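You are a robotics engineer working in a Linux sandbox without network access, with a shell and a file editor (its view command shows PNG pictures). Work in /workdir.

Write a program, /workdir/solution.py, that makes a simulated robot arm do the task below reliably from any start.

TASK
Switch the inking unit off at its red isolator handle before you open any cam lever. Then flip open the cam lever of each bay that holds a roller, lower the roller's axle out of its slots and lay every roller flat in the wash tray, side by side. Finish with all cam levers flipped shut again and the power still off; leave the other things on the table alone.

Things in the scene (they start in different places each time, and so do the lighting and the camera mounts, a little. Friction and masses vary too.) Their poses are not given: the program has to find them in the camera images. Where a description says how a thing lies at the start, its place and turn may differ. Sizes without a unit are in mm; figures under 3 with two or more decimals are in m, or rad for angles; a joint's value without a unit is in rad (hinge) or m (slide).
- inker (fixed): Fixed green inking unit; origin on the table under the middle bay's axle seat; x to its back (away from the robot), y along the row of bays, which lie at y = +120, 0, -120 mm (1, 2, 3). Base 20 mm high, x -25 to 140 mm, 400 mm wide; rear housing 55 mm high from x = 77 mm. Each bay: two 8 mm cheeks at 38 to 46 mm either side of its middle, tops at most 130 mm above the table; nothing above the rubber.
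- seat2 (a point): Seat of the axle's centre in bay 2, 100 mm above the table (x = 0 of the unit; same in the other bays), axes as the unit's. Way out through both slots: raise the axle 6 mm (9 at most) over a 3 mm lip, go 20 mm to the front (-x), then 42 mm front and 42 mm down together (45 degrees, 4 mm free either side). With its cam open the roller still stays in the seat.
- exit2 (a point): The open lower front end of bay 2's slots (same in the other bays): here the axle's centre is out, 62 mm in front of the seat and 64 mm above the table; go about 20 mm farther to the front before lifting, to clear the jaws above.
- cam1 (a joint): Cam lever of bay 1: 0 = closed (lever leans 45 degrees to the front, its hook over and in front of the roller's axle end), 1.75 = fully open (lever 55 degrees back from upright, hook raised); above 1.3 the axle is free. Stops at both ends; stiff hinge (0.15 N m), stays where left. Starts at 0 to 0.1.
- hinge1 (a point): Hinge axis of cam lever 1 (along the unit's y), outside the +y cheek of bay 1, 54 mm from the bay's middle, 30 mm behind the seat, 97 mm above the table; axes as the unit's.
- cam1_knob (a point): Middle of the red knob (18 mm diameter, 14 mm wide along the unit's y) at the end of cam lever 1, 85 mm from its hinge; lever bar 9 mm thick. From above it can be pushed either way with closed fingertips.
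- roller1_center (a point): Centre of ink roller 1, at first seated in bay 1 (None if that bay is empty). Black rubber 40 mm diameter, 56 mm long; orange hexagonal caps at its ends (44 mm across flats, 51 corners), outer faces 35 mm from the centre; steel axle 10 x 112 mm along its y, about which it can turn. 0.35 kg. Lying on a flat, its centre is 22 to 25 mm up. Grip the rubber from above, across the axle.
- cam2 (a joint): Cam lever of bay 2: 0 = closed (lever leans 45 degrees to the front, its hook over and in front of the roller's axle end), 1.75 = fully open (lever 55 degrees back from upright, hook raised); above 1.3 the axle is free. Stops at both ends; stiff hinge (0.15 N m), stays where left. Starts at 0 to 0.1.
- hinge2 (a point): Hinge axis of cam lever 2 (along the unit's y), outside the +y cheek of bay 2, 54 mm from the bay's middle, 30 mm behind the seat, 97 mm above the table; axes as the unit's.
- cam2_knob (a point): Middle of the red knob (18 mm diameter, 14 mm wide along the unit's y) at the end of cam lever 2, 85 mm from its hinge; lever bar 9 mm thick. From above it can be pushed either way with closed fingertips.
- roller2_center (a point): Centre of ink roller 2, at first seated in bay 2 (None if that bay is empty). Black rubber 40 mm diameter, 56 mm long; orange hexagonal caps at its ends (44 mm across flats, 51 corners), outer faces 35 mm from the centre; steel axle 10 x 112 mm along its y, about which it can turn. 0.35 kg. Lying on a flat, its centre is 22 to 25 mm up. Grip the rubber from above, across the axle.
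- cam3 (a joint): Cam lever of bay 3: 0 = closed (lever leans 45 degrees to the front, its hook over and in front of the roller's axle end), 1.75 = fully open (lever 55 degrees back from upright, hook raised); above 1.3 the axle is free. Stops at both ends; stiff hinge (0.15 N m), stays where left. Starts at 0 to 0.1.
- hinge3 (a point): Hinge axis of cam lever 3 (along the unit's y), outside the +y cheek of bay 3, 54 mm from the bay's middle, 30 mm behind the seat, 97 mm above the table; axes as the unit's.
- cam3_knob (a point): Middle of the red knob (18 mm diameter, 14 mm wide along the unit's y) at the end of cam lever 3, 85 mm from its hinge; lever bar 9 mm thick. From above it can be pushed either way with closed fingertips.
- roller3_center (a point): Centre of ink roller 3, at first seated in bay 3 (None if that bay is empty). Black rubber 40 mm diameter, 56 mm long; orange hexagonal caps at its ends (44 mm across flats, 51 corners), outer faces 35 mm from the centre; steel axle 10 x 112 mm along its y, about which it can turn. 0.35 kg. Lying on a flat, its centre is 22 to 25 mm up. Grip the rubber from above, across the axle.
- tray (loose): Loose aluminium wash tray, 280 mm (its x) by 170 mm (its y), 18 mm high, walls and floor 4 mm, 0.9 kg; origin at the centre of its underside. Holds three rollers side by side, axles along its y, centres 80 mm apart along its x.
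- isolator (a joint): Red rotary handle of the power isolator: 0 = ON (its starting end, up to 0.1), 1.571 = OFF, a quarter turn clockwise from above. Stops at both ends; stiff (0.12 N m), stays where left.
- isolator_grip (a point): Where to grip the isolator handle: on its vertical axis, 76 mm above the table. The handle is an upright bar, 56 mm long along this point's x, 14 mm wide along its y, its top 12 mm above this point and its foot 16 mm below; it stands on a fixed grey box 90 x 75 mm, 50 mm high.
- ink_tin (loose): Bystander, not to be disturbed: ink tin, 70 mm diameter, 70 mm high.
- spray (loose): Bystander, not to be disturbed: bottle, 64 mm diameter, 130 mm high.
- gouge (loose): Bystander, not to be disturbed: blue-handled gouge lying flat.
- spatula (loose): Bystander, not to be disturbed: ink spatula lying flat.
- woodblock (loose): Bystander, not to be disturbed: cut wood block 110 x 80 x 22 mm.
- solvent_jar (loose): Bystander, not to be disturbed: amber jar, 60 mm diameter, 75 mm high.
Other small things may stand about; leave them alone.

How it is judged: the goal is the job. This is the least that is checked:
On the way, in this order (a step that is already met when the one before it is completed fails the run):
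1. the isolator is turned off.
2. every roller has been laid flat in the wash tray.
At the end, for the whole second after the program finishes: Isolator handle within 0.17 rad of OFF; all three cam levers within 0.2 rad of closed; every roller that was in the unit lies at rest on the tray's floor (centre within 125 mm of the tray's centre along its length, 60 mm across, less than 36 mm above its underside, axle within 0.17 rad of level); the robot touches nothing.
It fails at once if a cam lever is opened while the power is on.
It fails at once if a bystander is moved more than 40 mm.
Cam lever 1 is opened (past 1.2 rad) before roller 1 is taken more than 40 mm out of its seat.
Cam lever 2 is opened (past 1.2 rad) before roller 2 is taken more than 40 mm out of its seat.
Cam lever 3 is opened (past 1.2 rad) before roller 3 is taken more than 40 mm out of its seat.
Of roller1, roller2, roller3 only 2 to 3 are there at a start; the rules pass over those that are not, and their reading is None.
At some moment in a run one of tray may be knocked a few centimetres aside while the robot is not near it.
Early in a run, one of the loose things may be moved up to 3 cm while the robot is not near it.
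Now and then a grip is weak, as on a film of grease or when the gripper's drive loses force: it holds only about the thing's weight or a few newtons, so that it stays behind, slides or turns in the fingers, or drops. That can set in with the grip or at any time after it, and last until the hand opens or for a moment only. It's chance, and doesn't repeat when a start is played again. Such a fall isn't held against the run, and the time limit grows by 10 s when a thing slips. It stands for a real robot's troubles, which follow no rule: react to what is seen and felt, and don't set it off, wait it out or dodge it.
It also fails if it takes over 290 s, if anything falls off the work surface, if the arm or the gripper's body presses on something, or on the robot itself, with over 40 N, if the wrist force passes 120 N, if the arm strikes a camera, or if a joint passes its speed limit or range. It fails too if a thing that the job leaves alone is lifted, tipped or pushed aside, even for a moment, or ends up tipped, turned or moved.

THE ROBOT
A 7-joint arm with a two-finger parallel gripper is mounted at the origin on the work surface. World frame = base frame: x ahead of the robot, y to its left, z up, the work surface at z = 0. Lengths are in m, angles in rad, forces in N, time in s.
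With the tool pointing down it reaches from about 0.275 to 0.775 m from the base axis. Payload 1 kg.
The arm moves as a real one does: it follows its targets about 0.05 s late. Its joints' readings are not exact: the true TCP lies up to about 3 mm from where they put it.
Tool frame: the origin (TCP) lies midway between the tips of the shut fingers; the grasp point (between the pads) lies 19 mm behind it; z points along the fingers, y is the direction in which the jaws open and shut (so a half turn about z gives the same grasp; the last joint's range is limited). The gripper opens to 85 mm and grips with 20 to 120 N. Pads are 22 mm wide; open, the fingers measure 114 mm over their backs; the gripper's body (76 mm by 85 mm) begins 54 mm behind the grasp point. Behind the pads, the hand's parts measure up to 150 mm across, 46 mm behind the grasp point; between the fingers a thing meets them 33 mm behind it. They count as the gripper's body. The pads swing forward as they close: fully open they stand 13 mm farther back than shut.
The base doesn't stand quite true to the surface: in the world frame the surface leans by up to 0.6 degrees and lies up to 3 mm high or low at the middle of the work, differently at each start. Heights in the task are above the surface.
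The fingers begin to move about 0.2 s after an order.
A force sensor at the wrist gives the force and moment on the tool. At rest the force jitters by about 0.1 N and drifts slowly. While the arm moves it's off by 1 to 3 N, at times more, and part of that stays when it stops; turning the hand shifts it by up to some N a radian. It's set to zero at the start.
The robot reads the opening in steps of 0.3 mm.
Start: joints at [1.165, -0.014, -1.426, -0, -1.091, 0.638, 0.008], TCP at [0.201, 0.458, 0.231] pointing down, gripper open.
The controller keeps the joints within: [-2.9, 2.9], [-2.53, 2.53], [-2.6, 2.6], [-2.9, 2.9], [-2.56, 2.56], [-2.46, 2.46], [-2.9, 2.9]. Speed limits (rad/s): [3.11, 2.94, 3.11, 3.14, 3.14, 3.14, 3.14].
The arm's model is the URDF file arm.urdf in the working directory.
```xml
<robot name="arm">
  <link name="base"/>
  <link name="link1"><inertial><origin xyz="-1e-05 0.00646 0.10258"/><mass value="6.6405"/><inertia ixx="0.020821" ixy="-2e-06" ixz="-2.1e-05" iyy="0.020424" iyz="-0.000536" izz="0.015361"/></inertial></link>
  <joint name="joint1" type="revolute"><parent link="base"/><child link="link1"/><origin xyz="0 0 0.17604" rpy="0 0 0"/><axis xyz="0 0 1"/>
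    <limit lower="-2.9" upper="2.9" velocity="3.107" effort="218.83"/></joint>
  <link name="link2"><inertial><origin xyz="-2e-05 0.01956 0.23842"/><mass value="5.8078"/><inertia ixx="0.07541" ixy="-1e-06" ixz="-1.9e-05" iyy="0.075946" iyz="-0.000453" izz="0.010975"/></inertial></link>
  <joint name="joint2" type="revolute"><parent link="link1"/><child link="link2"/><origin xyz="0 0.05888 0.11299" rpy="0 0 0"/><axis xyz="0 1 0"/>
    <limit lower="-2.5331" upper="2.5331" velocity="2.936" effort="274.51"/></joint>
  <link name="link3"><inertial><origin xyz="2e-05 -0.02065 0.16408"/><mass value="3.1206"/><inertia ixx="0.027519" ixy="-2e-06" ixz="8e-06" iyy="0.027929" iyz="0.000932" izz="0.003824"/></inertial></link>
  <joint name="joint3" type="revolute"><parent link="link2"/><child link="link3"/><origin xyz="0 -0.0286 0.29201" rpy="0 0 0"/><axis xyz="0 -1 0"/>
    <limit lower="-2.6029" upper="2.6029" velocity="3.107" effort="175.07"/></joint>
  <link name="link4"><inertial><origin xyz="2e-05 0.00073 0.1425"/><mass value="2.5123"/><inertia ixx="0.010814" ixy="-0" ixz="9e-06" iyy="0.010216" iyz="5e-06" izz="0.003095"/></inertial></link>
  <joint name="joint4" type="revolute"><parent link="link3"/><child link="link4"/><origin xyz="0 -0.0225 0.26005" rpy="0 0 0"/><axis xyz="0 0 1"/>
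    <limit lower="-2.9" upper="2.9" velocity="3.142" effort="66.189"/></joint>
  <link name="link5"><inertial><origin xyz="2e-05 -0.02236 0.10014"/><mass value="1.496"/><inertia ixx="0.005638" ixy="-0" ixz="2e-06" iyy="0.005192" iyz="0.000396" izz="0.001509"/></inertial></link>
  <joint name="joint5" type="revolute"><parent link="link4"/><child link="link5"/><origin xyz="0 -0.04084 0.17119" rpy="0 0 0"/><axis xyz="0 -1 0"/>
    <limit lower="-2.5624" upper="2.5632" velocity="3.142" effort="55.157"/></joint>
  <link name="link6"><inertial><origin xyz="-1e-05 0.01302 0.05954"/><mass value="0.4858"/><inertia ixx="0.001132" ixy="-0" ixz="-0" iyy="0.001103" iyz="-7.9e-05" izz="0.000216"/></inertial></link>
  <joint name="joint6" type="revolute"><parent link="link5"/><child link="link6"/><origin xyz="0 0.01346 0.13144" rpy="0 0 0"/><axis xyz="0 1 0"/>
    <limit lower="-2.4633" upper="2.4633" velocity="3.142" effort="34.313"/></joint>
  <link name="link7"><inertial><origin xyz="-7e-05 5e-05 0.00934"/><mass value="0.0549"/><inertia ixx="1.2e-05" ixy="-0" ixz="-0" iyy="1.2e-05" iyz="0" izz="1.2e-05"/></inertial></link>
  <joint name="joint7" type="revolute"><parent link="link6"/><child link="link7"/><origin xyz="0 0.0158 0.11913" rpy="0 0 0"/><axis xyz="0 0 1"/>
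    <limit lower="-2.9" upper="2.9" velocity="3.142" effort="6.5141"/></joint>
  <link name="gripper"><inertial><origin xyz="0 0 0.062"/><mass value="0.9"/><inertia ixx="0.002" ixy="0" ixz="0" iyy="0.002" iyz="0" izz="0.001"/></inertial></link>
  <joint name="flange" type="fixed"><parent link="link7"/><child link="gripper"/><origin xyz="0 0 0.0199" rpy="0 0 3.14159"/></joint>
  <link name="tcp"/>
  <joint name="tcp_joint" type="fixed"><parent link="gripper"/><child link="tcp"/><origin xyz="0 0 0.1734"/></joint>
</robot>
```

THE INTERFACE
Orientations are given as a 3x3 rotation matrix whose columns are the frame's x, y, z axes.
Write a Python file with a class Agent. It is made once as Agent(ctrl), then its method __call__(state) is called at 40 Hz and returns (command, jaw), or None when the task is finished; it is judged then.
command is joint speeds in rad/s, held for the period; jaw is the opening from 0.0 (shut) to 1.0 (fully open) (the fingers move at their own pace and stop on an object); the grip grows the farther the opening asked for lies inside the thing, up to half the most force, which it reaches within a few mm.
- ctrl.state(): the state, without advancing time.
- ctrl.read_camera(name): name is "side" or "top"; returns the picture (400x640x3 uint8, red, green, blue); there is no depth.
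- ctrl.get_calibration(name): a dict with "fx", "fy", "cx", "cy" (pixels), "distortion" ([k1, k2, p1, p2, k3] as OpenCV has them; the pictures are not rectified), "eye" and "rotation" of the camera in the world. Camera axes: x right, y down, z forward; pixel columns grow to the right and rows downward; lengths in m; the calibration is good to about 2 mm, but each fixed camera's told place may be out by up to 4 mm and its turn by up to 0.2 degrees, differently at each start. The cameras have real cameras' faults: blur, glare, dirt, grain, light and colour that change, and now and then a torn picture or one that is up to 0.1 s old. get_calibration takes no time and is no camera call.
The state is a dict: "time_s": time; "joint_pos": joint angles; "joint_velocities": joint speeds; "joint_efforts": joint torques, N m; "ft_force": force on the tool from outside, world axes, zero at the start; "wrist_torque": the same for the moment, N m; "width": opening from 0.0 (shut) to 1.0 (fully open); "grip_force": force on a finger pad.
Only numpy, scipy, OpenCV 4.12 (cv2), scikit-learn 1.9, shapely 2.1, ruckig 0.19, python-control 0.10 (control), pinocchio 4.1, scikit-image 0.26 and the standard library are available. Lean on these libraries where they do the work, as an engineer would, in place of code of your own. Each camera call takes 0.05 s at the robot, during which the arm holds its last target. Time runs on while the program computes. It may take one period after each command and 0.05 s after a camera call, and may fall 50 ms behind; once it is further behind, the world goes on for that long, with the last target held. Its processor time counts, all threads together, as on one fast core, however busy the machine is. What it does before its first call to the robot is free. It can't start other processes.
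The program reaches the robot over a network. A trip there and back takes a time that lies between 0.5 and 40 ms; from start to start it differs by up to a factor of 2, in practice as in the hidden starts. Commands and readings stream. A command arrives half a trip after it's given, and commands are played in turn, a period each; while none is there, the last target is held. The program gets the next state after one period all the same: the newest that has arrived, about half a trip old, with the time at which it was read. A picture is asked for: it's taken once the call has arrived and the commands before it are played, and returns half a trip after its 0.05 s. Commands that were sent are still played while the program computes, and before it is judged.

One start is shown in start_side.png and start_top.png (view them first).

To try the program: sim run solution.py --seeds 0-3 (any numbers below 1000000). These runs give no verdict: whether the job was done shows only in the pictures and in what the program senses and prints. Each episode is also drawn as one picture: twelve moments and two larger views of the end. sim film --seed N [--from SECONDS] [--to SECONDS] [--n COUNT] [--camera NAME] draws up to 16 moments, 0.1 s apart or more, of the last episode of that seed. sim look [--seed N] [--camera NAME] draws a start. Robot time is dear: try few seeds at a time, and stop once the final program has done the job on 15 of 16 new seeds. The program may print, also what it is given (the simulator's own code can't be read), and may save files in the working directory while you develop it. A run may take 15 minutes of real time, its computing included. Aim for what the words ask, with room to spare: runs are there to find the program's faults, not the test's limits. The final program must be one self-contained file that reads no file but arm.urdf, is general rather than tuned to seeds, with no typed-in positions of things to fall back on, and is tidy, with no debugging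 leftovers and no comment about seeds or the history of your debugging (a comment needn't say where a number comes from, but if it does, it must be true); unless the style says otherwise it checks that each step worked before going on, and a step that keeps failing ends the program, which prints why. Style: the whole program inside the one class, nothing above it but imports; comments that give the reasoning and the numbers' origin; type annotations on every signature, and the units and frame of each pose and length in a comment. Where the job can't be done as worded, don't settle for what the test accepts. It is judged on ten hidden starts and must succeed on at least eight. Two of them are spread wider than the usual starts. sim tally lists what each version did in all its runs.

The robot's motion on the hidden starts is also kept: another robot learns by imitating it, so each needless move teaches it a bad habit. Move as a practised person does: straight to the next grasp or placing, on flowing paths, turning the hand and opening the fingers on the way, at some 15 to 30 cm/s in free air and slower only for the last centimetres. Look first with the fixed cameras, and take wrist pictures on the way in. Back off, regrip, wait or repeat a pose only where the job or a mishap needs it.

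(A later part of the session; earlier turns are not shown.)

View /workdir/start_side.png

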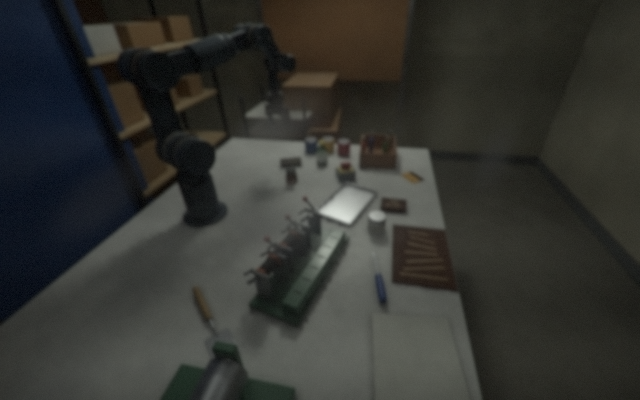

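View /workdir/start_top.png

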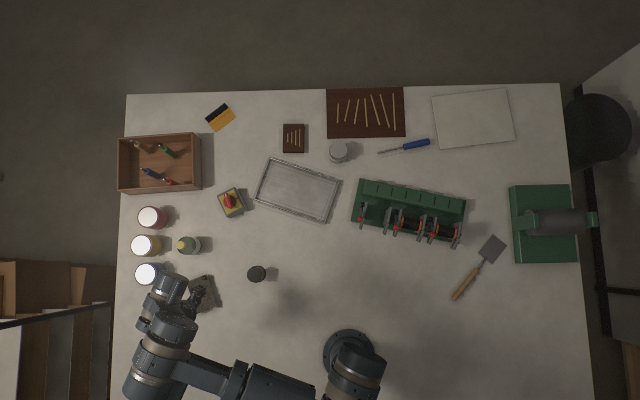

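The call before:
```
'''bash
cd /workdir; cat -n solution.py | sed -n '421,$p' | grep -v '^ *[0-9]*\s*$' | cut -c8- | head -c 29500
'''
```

```text
            yield from self._move([(self._raised(self.pose[2] + 0.004), 0.05, 0)])  # closing pads swing forward
        front = self._along_unit(0, -1)
        if cramped and self.pose[2] > 0.042:  # held up by the unit: the back finger may still rake the roller out
            yield from self._move([(self.pose + 0.05 * front, 0.06, 0)])
        elif self.pose[2] < 0.075:  # a roller that leans on something lies that high
            yield from self._clamp(self.RUBBER, 0.01, 0.05)
            if self._holds(0.044, 0.009):  # by the rubber, or by a cap
                if tilt:  # out from under the slots' jaws before lifting
                    lifted = self._raised(self.pose[2] + 0.008)
                    yield from self._move([(lifted, 0.05, 0.003), (lifted + max(x + 0.1, 0.002) * front, 0.1, 0)])
                return True
            yield from self._release(0.06)
        self.leave = [(self._raised(self.OVER_Z) + np.r_[(above - down)[:2], 0, 0, 0, 0], 0.15, 0.04)]
        return False
    def _stand_aside(self, spot: np.ndarray) -> Generator:
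        """Swing the arm 0.65 rad off a spot (world x, y; m), towards the middle of the table, and take a picture."""
        bearing = np.arctan2(spot[1], spot[0])
        bearing -= 0.65 if bearing > -0.3 else -0.65
        at = 0.36 * np.array([np.cos(bearing), np.sin(bearing)])
        yield from self._move([(np.r_[at, self.OVER_Z, self._jaw_yaw(self.pose[3], at[None]), 0, 0], self.FAST, 0)])
        self._look(3)
    def _inspect(self) -> Generator:
        """Lift the hand clear, check the result in the picture, and put right what is not.
        The cam under the arm cannot be seen; its stop was felt.
        """
        for _ in range(self.TRIES):
            yield from self._move([])
            self._look(3)
            self._survey()
            ajar = [bay for bay in range(3) if (self._cam_angle(bay) or 0.0) > 0.16]
            if len(self.laid) < len(self.loaded):
                yield from self._recover()
            elif ajar:
                yield from self._flip(ajar[0], -1)
            elif self._visible(self._place(self.isolator, (0, 0, 0.07))) and self._handle_angle() < self.SEEN_OFF:
                yield from self._turn_handle(self._handle_angle())
            else:
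                return
        raise self.Failure("the last check keeps finding the job undone")
    # ------------------------------------------------------------------ geometry
    @staticmethod
    def _place(pose: np.ndarray, local: np.ndarray | tuple) -> np.ndarray:
        """Points (m) in the frame of a thing at pose (x m, y m, yaw rad; world) -> world (m)."""
        c, s = np.cos(pose[2]), np.sin(pose[2])
        return np.asarray(local) @ np.array([[c, s, 0], [-s, c, 0], [0, 0, 1]]) + (pose[0], pose[1], 0)
    @staticmethod
    def _local(pose: np.ndarray, point: np.ndarray) -> np.ndarray:
        """World x, y (m) -> x, y (m) in the frame of a thing at pose (x m, y m, yaw rad; world)."""
        c, s = np.cos(pose[2]), np.sin(pose[2])
        return (np.asarray(point)[..., :2] - pose[:2]) @ np.array([[c, -s], [s, c]])
    @staticmethod
    def _nearest(yaw: float, to: float) -> float:
        """Of yaw and its half turns (rad), which give the same grasp, the one nearest to `to` (rad)."""
        return to + (yaw - to + np.pi / 2) % np.pi - np.pi / 2
    @staticmethod
    def _box(x: tuple, y: tuple, z: tuple) -> np.ndarray:
        """Corners (m) of a box with the given extents (m), in the same frame."""
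        return np.array([(a, b, c) for a in x for b in y for c in z])
    @staticmethod
    def _drum(x: float, z: float, radius: float, y: tuple) -> np.ndarray:
        """Outline points (m) of a cylinder along y through (x, z), in the same frame (all m)."""
        turn = np.arange(12) * np.pi / 6
        return np.array([(x + radius * c, b, z + radius * s)
                         for c, s in zip(np.cos(turn), np.sin(turn)) for b in y])
    def _knob(self, angle: float) -> np.ndarray:
        """x, z (m, unit frame) of a cam's knob at a joint angle (rad; 0 leans 45 degrees to the front)."""
        return self.HINGE + self.LEVER * np.array([np.sin(angle - np.pi / 4), np.cos(angle - np.pi / 4)])
    def _tool(self, q: np.ndarray) -> pin.SE3:
        """The tool frame in the world (m) at joint angles q (rad)."""
        pin.framesForwardKinematics(self.model, self.data, np.asarray(q))
        return self.data.oMf[self.tcp].copy()
    def _grip_point(self) -> np.ndarray:
        """Where the joints' readings put the grip point (m, world)."""
        return self._tool(self.state["joint_pos"]).act(np.array([0, 0, -self.GRIP]))
    # -------------------------------------------------------------------- vision
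    # Only the top camera measures: the side one is out of focus and sees the bays one behind another.
    def _project(self, points: np.ndarray) -> np.ndarray:
        """World points (m) -> top-camera pixels (column, row)."""
        cal = self.cal
        ray = (points - cal["eye"]) @ cal["rotation"]
        x, y = ray[..., 0] / ray[..., 2], ray[..., 1] / ray[..., 2]
        k1, k2, p1, p2, k3 = cal["distortion"]
        r = x * x + y * y
        radial = 1 + r * (k1 + r * (k2 + r * k3))
        return np.stack([cal["fx"] * (x * radial + 2 * p1 * x * y + p2 * (r + 2 * x * x)) + cal["cx"],
                         cal["fy"] * (y * radial + p1 * (r + 2 * y * y) + 2 * p2 * x * y) + cal["cy"]], -1)
    def _plan_view(self, layer: np.ndarray, pose: np.ndarray, half: tuple, z: float) -> np.ndarray:
        """Resample a picture layer on a level grid of CELL pitch at height z (m).
        Rows run along the x and columns along the y of pose (x m, y m, yaw rad; world), half[0] and
        half[1] cells to either side of it. The lens's distortion is smooth, so a coarse grid is
        projected and then stretched.
        """
        size = np.array(half) * 2 + 1
        coarse = np.maximum(size // 6, 2)
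        # One coarse node more on every side keeps the stretch linear out to the border.
        step = np.ceil(size / coarse).astype(int)
        axes = [((np.arange(-1, n + 1) + 0.5) * s - 0.5 - h) * self.CELL for n, s, h in zip(coarse, step, half)]
        grid = np.stack(np.broadcast_arrays(axes[0][:, None], axes[1][None, :], z), -1)
        pixels = self._project(self._place(pose, grid)).astype(np.float32)
        pixels = cv2.resize(pixels, None, fx=int(step[1]), fy=int(step[0]))
        pixels = pixels[step[0]:step[0] + size[0], step[1]:step[1] + size[1]]
        return cv2.remap(layer, np.ascontiguousarray(pixels), None, cv2.INTER_LINEAR)
    def _look(self, shots: int = 1) -> None:
        """Take a top picture (the median of several drops a torn one) and split it into layers."""
        frames = [self.ctrl.read_camera("top") for _ in range(shots)]
        picture = (frames[0] if shots == 1 else np.sort(frames, axis=0)[shots // 2]).astype(np.float32)
        # Most of what lies within reach is bare grey table, so its median is the white reference.
        picture /= np.median(picture[self.table_pixels[:, 1], self.table_pixels[:, 0]], axis=0) + 1
        r, g, b = cv2.split(picture)
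        total = r + g + b + 0.3  # the constant keeps the grain of black parts from reading as colour
        self.light = total / 3.3  # 1 on bare table
        self.red = (r - g) / total  # above 0 on red and orange, below 0 on green
        self.yellow = (g - b) / total
        self.clear = self._unhidden(picture.shape[:2])
    def _unhidden(self, shape: tuple) -> np.ndarray:
        """Picture mask, 0 where the arm is in the way and 1 elsewhere."""
        tool = self._tool(self.q)
        # Rods (world, m) with radii matched to the pictures: the links, the housings along the wrist's
        # two crosswise axes, and the fingers' linkage.
        chain = [np.zeros(3)] + [self.data.oMi[j].translation for j in range(1, 8)] + [tool.translation]
        rods = list(zip(chain, chain[1:], (0.08, 0.08, 0.07, 0.065, 0.055, 0.045, 0.045, 0.042)))
        for frame, low, high, z, radius in ((self.data.oMi[5], -0.02, 0.09, 0, 0.056),
                                            (self.data.oMi[6], -0.025, 0.04, 0, 0.047),
                                            (tool, -0.04, 0.04, -0.06, 0.03)):
            rods.append((frame.act(np.array([0, low, z])), frame.act(np.array([0, high, z])), radius))
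        mask = np.ones(shape, np.uint8)
        for start, end, radius in rods:
            ends = np.rint(self._project(np.array([start, end]))).astype(int).tolist()
            thickness = 2 * radius * self.cal["fx"] / (self.cal["eye"][2] - max(start[2], end[2]))
            cv2.line(mask, ends[0], ends[1], 0, int(thickness))
        return mask.astype(np.float32)
    def _visible(self, point: np.ndarray) -> bool:
        """Whether the last picture shows the 7 x 7 pixels round a world point (m)."""
        u, v = np.rint(self._project(point)).astype(int)
        return bool(self.clear[v - 3:v + 4, u - 3:u + 4].sum() == 49)
    def _misfit(self, solids: list, window: tuple) -> np.ndarray:
        """Draw convex solids and return, pixel by pixel, what of the picture's colour they leave unexplained.
        Each solid is (paint 0..3, or -1 for grey; corners in the world, m), listed bottom first. The
        colours of the paints are fitted, so the light does not matter. window: columns, rows (pixels).
        """
        (u0, u1), (v0, v1) = window
        fine = 4  # drawn four times finer than the picture, for sub-pixel edges
        canvas = np.zeros(((v1 - v0) * fine, (u1 - u0) * fine, 4), np.uint8)
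        pixels = (self._project(np.vstack([corners for _, corners in solids])) - (u0, v0) + 0.5) * fine - 0.5
        parts = np.split(np.rint(pixels * 16).astype(np.int32), np.cumsum([len(c) for _, c in solids])[:-1])
        for (paint, _), part in zip(solids, parts):
            cv2.fillConvexPoly(canvas, cv2.convexHull(part), [255 * (paint == k) for k in range(4)], cv2.LINE_8, 4)
        cover = cv2.resize(canvas, (u1 - u0, v1 - v0), interpolation=cv2.INTER_AREA).astype(np.float32) / 255
        cover = cv2.GaussianBlur(cover, (5, 5), 0.7).reshape(-1, 4)
        weight = self.clear[v0:v1, u0:u1].reshape(-1, 1)
        basis = np.hstack([cover * weight, weight])
        seen = np.stack([self.red[v0:v1, u0:u1].ravel(), self.yellow[v0:v1, u0:u1].ravel()], 1) * weight
        return (seen - basis @ np.linalg.solve(basis.T @ basis + 1e-3 * np.eye(5, dtype=np.float32),
                                               basis.T @ seen)).ravel()
    def _window(self, solids: list) -> tuple:
        """Columns and rows (pixels) round some solids (world, m), with a margin."""
        pixels = self._project(np.vstack([corners for _, corners in solids]))
        low = np.maximum(pixels.min(0) - 4, 0).astype(int)
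        high = np.minimum(pixels.max(0) + 6, self.red.shape[::-1]).astype(int)
        return (low[0], high[0]), (low[1], high[1])
    def _fit(self, draw: Callable[[np.ndarray], list], guess: np.ndarray, steps: tuple, rounds: int) -> np.ndarray:
        """Gauss-Newton fit of a drawn model's parameters to the picture.
        steps are in the parameters' units and move an edge by about half a pixel; finer differences
        would vanish in the drawing's raster.
        """
        best, window = np.array(guess, float), self._window(draw(np.array(guess, float)))
        for _ in range(rounds):
            slopes = np.stack([(self._misfit(draw(best + d), window) - self._misfit(draw(best - d), window)) / 2
                               for d in np.diag(steps)], 1)
            move = np.linalg.solve(slopes.T @ slopes + 1e-6 * np.eye(len(best)),
                                   slopes.T @ self._misfit(draw(best), window))
            best -= np.clip(move, -3, 3) * steps
            if np.abs(move).max() < 0.2:
                break
        return best
    def _draw_isolator(self, p: np.ndarray) -> list:
        """Solids (world, m) of the isolator at p = x m, y m, yaw rad (world), handle's joint angle rad.
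        The yellow plate (78 x 63 mm) and the red disc (44 mm) were measured in the pictures.
        """
        turn = np.arange(16) * np.pi / 8
        disc = np.array([(0.022 * np.cos(a), 0.022 * np.sin(a), z) for a in turn for z in (0.051, 0.06)])
        bar = self._box((-0.028, 0.028), (-0.007, 0.007), (0.06, 0.088))
        return [(0, self._place(p, self._box((-0.039, 0.039), (-0.0315, 0.0315), (0.051,)))),
                (1, self._place(p, disc)), (1, self._place(np.array([p[0], p[1], p[2] - p[3]]), bar))]
    def _find_isolator(self) -> np.ndarray:
        """The isolator's x m, y m, yaw rad (world) and joint angle rad: a red spot with yellow all round it."""
        half = (int(0.45 / self.CELL), int(0.8 / self.CELL))
        middle = np.array([0.42, 0.0, 0.0])  # world: a grid that covers all the arm can reach ahead of it
        red, yellow = (cv2.GaussianBlur(self._plan_view(layer * self.clear, middle, half, 0.06), (0, 0), 1.3)
                       for layer in (self.red - self.yellow, self.yellow - np.abs(self.red)))
        # The ring lies 28 mm out, between the disc's edge and the plate's; the bar may hide a part of it.
        ring = np.sort([np.roll(yellow, np.rint(0.028 / self.CELL * np.array([np.cos(a), np.sin(a)])).astype(int),
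                                (0, 1)) for a in np.arange(12) * np.pi / 6], axis=0)
        score = np.sqrt(np.maximum(red, 0) * np.maximum(ring[3:7].mean(0), 0))
        if score.max() < 0.015:
            raise self.Failure("the isolator is not to be seen")
        centre = middle[:2] + (np.array(np.unravel_index(score.argmax(), score.shape)) - half) * self.CELL
        guesses = [np.array([*centre, yaw, 0.05]) for yaw in np.arange(-6, 6) * np.pi / 12]
        window = self._window([solid for guess in guesses for solid in self._draw_isolator(guess)])
        guess = guesses[int(np.argmin([np.square(self._misfit(self._draw_isolator(g), window)).sum()
                                       for g in guesses]))]
        return self._fit(self._draw_isolator, guess, (0.0015, 0.0015, 0.05, 0.1), 10)
    def _handle_angle(self) -> float:
        """The isolator's joint angle (rad) in the last picture."""
        angles = np.arange(-0.3, 1.9, 0.1)
        window = self._window(self._draw_isolator(self.isolator))
        return float(angles[np.argmin([np.square(self._misfit(
            self._draw_isolator(np.append(self.isolator[:3], a)), window)).sum() for a in angles])])
    def _draw_roller(self, pose: np.ndarray, x: float, y: float, z: float) -> list:
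        """Solids (world, m) of a roller centred at x, y, z (m) in the frame of pose, axle along its y."""
        caps = [(2, self._drum(x, z, 0.024, (y + side * 0.028, y + side * 0.035))) for side in (-1, 1)]
        if self._local(pose, self.cal["eye"])[1] < y:  # the cap nearer to the camera is drawn last
            caps.reverse()
        solids = [caps[0], (3, self._drum(x, z, 0.02, (y - 0.028, y + 0.028))), caps[1]]
        return [(paint, self._place(pose, corners)) for paint, corners in solids]
    def _draw_unit(self, p: np.ndarray, loaded: list) -> list:
        """Solids (world, m) of the unit at p = x m, y m, yaw rad (world), then its three cams' angles (rad).
        The housing's width and the cheeks' outline were measured in the pictures.
        """
        solids = [(0, self._box((-0.025, 0.14), (-0.2, 0.2), (0, 0.02))),
                  (0, self._box((0.077, 0.13), (-0.18, 0.18), (0.02, 0.055)))]
        for y in self.BAY_Y:
            for side in (-1, 1):
                across = (y + side * 0.038, y + side * 0.046)
                solids += [(-1, self._box((-0.015, 0.04), across, (0.02, 0.12))),
                           (-1, self._box((-0.055, -0.015), across, (0.07, 0.1)))]
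        solids = [(paint, self._place(p, corners)) for paint, corners in solids]
        for bay in loaded:
            solids += self._draw_roller(p, 0, self.BAY_Y[bay], self.SEAT_Z)
        return solids + [self._draw_knob(p, bay, p[3 + bay]) for bay in range(3)]
    def _draw_knob(self, pose: np.ndarray, bay: int, angle: float) -> tuple:
        """Solid (world, m) of a bay's knob at a joint angle (rad), the unit being at pose (world)."""
        y = self.BAY_Y[bay] + self.CAM_Y
        return 1, self._place(pose, self._drum(*self._knob(angle), 0.009, (y - 0.007, y + 0.007)))
    def _find_unit(self) -> tuple[np.ndarray, list]:
        """The unit's x m, y m, yaw rad (world), and the bays that hold a roller."""
        half = (int(0.5 / self.CELL), int(0.8 / self.CELL))
        middle = np.array([0.5, 0.0, 0.0])  # world: a grid that covers all the arm can reach ahead of it
        green = cv2.GaussianBlur(self._plan_view(-self.red * self.clear, middle, half, 0.03), (0, 0), 1.5)
        found = []
        for level in (0.015, 0.025, 0.04, 0.06):  # glare washes the green out to a varying degree
            mask = cv2.morphologyEx((green > level).astype(np.uint8), cv2.MORPH_OPEN, np.ones((3, 3), np.uint8))
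            for outline in cv2.findContours(mask, cv2.RETR_EXTERNAL, cv2.CHAIN_APPROX_SIMPLE)[0]:
                corners = middle[:2] + (cv2.boxPoints(cv2.minAreaRect(outline))[:, ::-1] - half) * self.CELL
                sides = corners[1:3] - corners[:2]
                short, long = sides[np.argsort(np.linalg.norm(sides, axis=1))]
                found.append((abs(np.linalg.norm(short) - 0.165) + abs(np.linalg.norm(long) - 0.4),
                              *corners.mean(0), np.arctan2(short[1], short[0])))
        if not found or min(found)[0] > 0.08:
            raise self.Failure("the inking unit is not to be seen")
        _, x, y, yaw = min(found)
        yaw = self._nearest(yaw, np.arctan2(y, x))  # its back is the side away from the robot
        origin = self._place(np.array([x, y, yaw]), (-0.0575, 0, 0))  # from the middle of its base
        steps = (0.0015, 0.0015, 0.01, 0.03, 0.03, 0.03)
        p = np.array([origin[0], origin[1], yaw, 0.05, 0.05, 0.05])
        p = self._fit(functools.partial(self._draw_unit, loaded=[0, 1, 2]), p, steps, 2)
        choices = ([0, 1, 2], [0, 1], [0, 2], [1, 2])
        window = self._window(self._draw_unit(p, [0, 1, 2]))
        loaded = choices[int(np.argmin([np.square(self._misfit(self._draw_unit(p, c), window)).sum()
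                                        for c in choices]))]
        return self._fit(functools.partial(self._draw_unit, loaded=loaded), p, steps, 4)[:3], loaded
    def _cam_angle(self, bay: int) -> float | None:
        """A cam's joint angle (rad) in the last picture: the reddest place on its knob's arc. None if hidden."""
        angles = np.arange(-0.1, 1.9, 0.025)
        arc = self._place(self.unit, [(x, self.BAY_Y[bay] + self.CAM_Y, z) for x, z in map(self._knob, angles)])
        pixels = self._project(arc).astype(np.float32)[None]
        # Taking the yellow off tells the red knob from the orange caps next to it.
        red = cv2.remap(cv2.GaussianBlur((self.red - self.yellow) * self.clear, (0, 0), 1.3), pixels, None,
                        cv2.INTER_LINEAR)[0]
        best = int(red.argmax())
        return float(angles[best]) if red[best] > 0.06 and self._visible(arc[best]) else None
    def _match_tray(self, near: np.ndarray, reach: float, yaws: np.ndarray, shown: float) -> tuple[np.ndarray, float]:
        """Best tray pose (x m, y m, yaw rad; world) within reach (m) of near (world, m), and its score.
        The bare metal is as grey as the table, but the rim always shows as a thin light or dark line.
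        The score is the geometric mean of the four sides' line strength, so one strong edge is not enough.
        It tries the given yaws (rad). At least the share `shown` of the rim must be in view.
        """
        long, short = int(round(0.138 / self.CELL)), int(round(0.083 / self.CELL))  # centre to mid-wall
        n, edge = int(reach / self.CELL), long + 3  # the view reaches past the rim by the filters' width
        # A search of the whole table skips every other cell, and reuses each view a quarter turn on.
        stride, turns = 1, [(0.0, (long, short))]
        if reach > 0.2:
            stride, turns = 2, turns + [(np.pi / 2, (short, long))]
        offsets = np.arange(-n, n + 1, stride) * self.CELL
        grey = cv2.magnitude(cv2.blur(self.red, (5, 5)), cv2.blur(self.yellow, (5, 5))) < 0.05
        layers = cv2.merge([cv2.log(self.light), self.clear, self.clear * grey])
        best = (np.array(near[:3]), 0.0)
        for yaw in yaws:
            pose = np.array([near[0], near[1], yaw])
            light, clear, usable = cv2.split(self._plan_view(layers, pose, (n + edge, n + edge), self.RIM_Z))
            lines = []
            for axis, along, across in ((0, (5, 1), (1, 3)), (1, (1, 5), (3, 1))):
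                bend = np.abs(cv2.Sobel(cv2.blur(light, along), cv2.CV_32F, 2 * axis, 2 - 2 * axis, ksize=1))
                lines.append(cv2.blur(bend / (bend + 0.08), across) * usable)
            # The tray lies within reach, and not on the unit, whose cheeks make lines too.
            base, unit = (np.hypot(offsets[:, None] - x, offsets[None, :] - y) for x, y in self._local(
                pose, np.array([np.zeros(3), self._place(self.unit, (0.0575, 0, 0))])))
            possible = (base < self.REACH) & (unit > 0.2)
            for turn, halves in turns:
                score, view = possible.astype(np.float32), 0.0
                for axis in (0, 1):
                    box = (2 * halves[1] + 1, 1) if axis == 0 else (1, 2 * halves[0] + 1)
                    total, seen = cv2.blur(lines[axis], box), cv2.blur(clear, box)
                    for shift in (-halves[axis], halves[axis]):
                        i, j = edge + shift * (1 - axis), edge + shift * axis
                        side = np.s_[i:i + 2 * n + 1:stride, j:j + 2 * n + 1:stride]
                        # A side that the arm hides altogether gets a middling strength of 0.3.
                        score *= (total[side] + 0.1 * 0.3) / (seen[side] + 0.1)
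                        view = view + seen[side] / 4
                score *= view >= shown
                i, j = np.unravel_index(score.argmax(), score.shape)
                if score[i, j] ** 0.25 > best[1]:
                    centre = self._place(pose, (offsets[i], offsets[j], 0))
                    best = (np.array([centre[0], centre[1], yaw + turn]), float(score[i, j] ** 0.25))
        return best
    def _find_tray(self) -> np.ndarray:
        """The tray's x m, y m, yaw rad (world), searched for all over the arm's reach."""
        rough, _ = self._match_tray(np.array([0.5, 0.0, 0.0]), 0.52, np.radians(np.arange(0, 90, 4.5)), 0.8)
        pose, score = self._match_tray(rough, 0.015, rough[2] + np.radians(np.arange(-3, 4)), 0.8)
        if score < 0.3:
            raise self.Failure("the tray is not to be seen")
        return pose
    def _track_tray(self) -> None:
        """Follow the tray, in case it was knocked, if the last picture and a second one agree on that."""
        for confirming in (False, True):
            if confirming:
                self._look()
            _, stay = self._match_tray(self.tray, 0.004, self.tray[2:], 0.0)
            pose, score = self._match_tray(self.tray, 0.1, self.tray[2] + np.radians(np.arange(-15, 16, 3)), 0.4)
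            # With part of the rim hidden other poses may score about as well, so only a clear gain counts.
            if score < max(stay + 0.04, 0.36):
                return
        self.tray, _ = self._match_tray(pose, 0.007, pose[2] + np.radians(np.arange(-2, 3)), 0.0)
    def _find_rollers(self, near: np.ndarray, reach: float, yaws: np.ndarray) -> list:
        """Poses (world; axle along y) of the rollers seen within reach (m) of near (world x, y; m).
        They are taken to lie on the table. A roller is two orange bars 63 mm apart with black between them.
        """
        n, apart = int(reach / self.CELL) + 12, int(round(0.0315 / self.CELL))
        layers = cv2.merge([self.red * self.clear, self.light])
        found = []
        for yaw in yaws:
            pose = np.array([near[0], near[1], yaw])
            red, light = cv2.split(self._plan_view(layers, pose, (n, n), self.LYING_Z))
            cap = cv2.blur(red, (3, 13))
            score = np.minimum(np.roll(cap, apart, 1), np.roll(cap, -apart, 1)) - np.abs(cv2.blur(red, (13, 9)))
            score *= cv2.dilate(cv2.blur(light, (3, 3)), np.ones((7, 11), np.uint8)) < 0.7
            peaks = (score > 0.035) & (score == cv2.dilate(score, np.ones((9, 9), np.uint8)))
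            found += [(score[i, j], *self._place(pose, ((i - n) * self.CELL, (j - n) * self.CELL, 0))[:2], yaw)
                      for i, j in np.argwhere(peaks)]
        rollers, taken = [], shapely.Polygon()
        for _, *pose in sorted(found, reverse=True):
            # A weaker match that overlaps a roller is that roller again, or pairs its cap with a neighbour's.
            body = shapely.multipoints(self._place(pose, self._box((-0.02, 0.02), (-0.035, 0.035), (0,)))).convex_hull
            if not body.intersects(taken):
                rollers.append(np.array(pose))
                taken = taken.union(body)
        return rollers
    def _in_tray(self, roller: np.ndarray) -> np.ndarray | None:
        """A roller's pose in the tray frame, from its pose in the world; None unless both caps are inside the walls."""
        corners = self._local(self.tray, self._place(roller, self._box((-0.013, 0.013), (-0.035, 0.035), (0,))))
        if (np.abs(corners) > (0.135, 0.082)).any():
            return None
        return np.r_[self._local(self.tray, roller), self._nearest(roller[2], self.tray[2]) - self.tray[2]]
    def _survey_tray(self) -> None:
        """Update the tray's pose and the places of the rollers in it, if the last picture shows them all."""
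        self._track_tray()
        if self.laid:
            turns = np.radians([-10, 0, 10]) if not self._askew() else np.arange(18) * np.pi / 18
            seen = [spot for roller in self._find_rollers(self.tray, 0.14, self.tray[2] + turns)
                    if (spot := self._in_tray(roller)) is not None]
            if len(seen) == len(self.laid):
                self.laid = seen
    def _roller_in_bay(self, bay: int) -> float | None:
        """x (m, unit frame) of the roller in a bay's slots in the last picture, by its caps; None if there is none."""
        middle = np.append(self._place(self.unit, (0, self.BAY_Y[bay], 0))[:2], self.unit[2])
        red = self._plan_view(self.red * self.clear, middle, (18, 12), self.SEAT_Z)
        # Rows 8 to 20 are x = -30 to +6 mm; the outer four columns hold the caps, 28 to 35 mm out.
        caps = cv2.blur(red, (1, 15))[8:21]
        score = np.minimum(caps[:, :4].max(1), caps[:, -4:].max(1))
        x = (score.argmax() - 10) * self.CELL
        return None if score.max() < 0.035 else x if x < -0.008 else 0.0
    def _survey(self) -> list:
        """Update the tray and self.laid from the last picture. Returns the poses (world) of rollers astray."""
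        self._track_tray()
        strays, self.laid = [], []
        for roller in self._find_rollers(np.array([0.45, 0.0]), 0.55, self.tray[2] + np.arange(18) * np.pi / 18):
            # Where it would be if it were up in the slots, on the same ray from the camera.
            eye = self.cal["eye"]
            x, y = self._local(self.unit, eye[:2] + (roller[:2] - eye[:2])
                               * (eye[2] - self.SEAT_Z) / (eye[2] - self.LYING_Z))
            if (spot := self._in_tray(roller)) is not None:
                self.laid.append(spot)
            elif not (abs(x) < 0.035 and abs(y) < 0.2) and 0.24 < np.hypot(*roller[:2]) < self.REACH:
                strays.append(roller)
        return strays
    # -------------------------------------------------------------------- motion
    def _hand(self, frame: np.ndarray, local: np.ndarray | tuple, yaw: float, tilt: float = 0.0) -> np.ndarray:
        """Hand pose with the grip point at `local` (m) in a seen thing's frame (x m, y m, yaw rad; world).
        yaw (rad, world) is the jaws' direction; tilt (rad) leans the fingers towards the frame's +x.
        """
        return np.r_[self._place(frame, local) + self.shift, yaw, tilt * np.cos(frame[2]), tilt * np.sin(frame[2])]
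    def _jaw_yaw(self, yaw: float, at: np.ndarray, turn: float = 0.0) -> float:
        """The half turn of yaw (rad, world) nearest to the hand's that keeps the last joint in its range.
        at: rows of places (world x, y; m) where the hand will work; turn (rad): how far it will turn there.
        """
        free = self.wrist_zero + np.arctan2(at[:, 1:2], at[:, 0:1])  # the yaws at which the last joint reads 0
        options = self._nearest(yaw, self.pose[3]) + np.pi * np.arange(-2, 3)
        options = options[np.maximum(np.abs(options - free), np.abs(options + turn - free)).max(0) < 2.55]
        return float(options[np.abs(options - self.pose[3]).argmin()])
    def _step(self, pose: np.ndarray) -> Generator:
        """Send one period's command, which takes the joints' targets to a hand pose."""
        c, s = np.cos(pose[3]), np.sin(pose[3])
        # Past the reach with the tool upright, the 0.3 m from wrist to fingers lean outwards to make it up.
        radius = np.hypot(pose[0], pose[1])
        lean = pose[4:] + pose[:2] / radius * max(radius - self.REACH, 0) / 0.3
        rotation = pin.exp3(np.array([lean[1], -lean[0], 0.0])) @ np.ar
```

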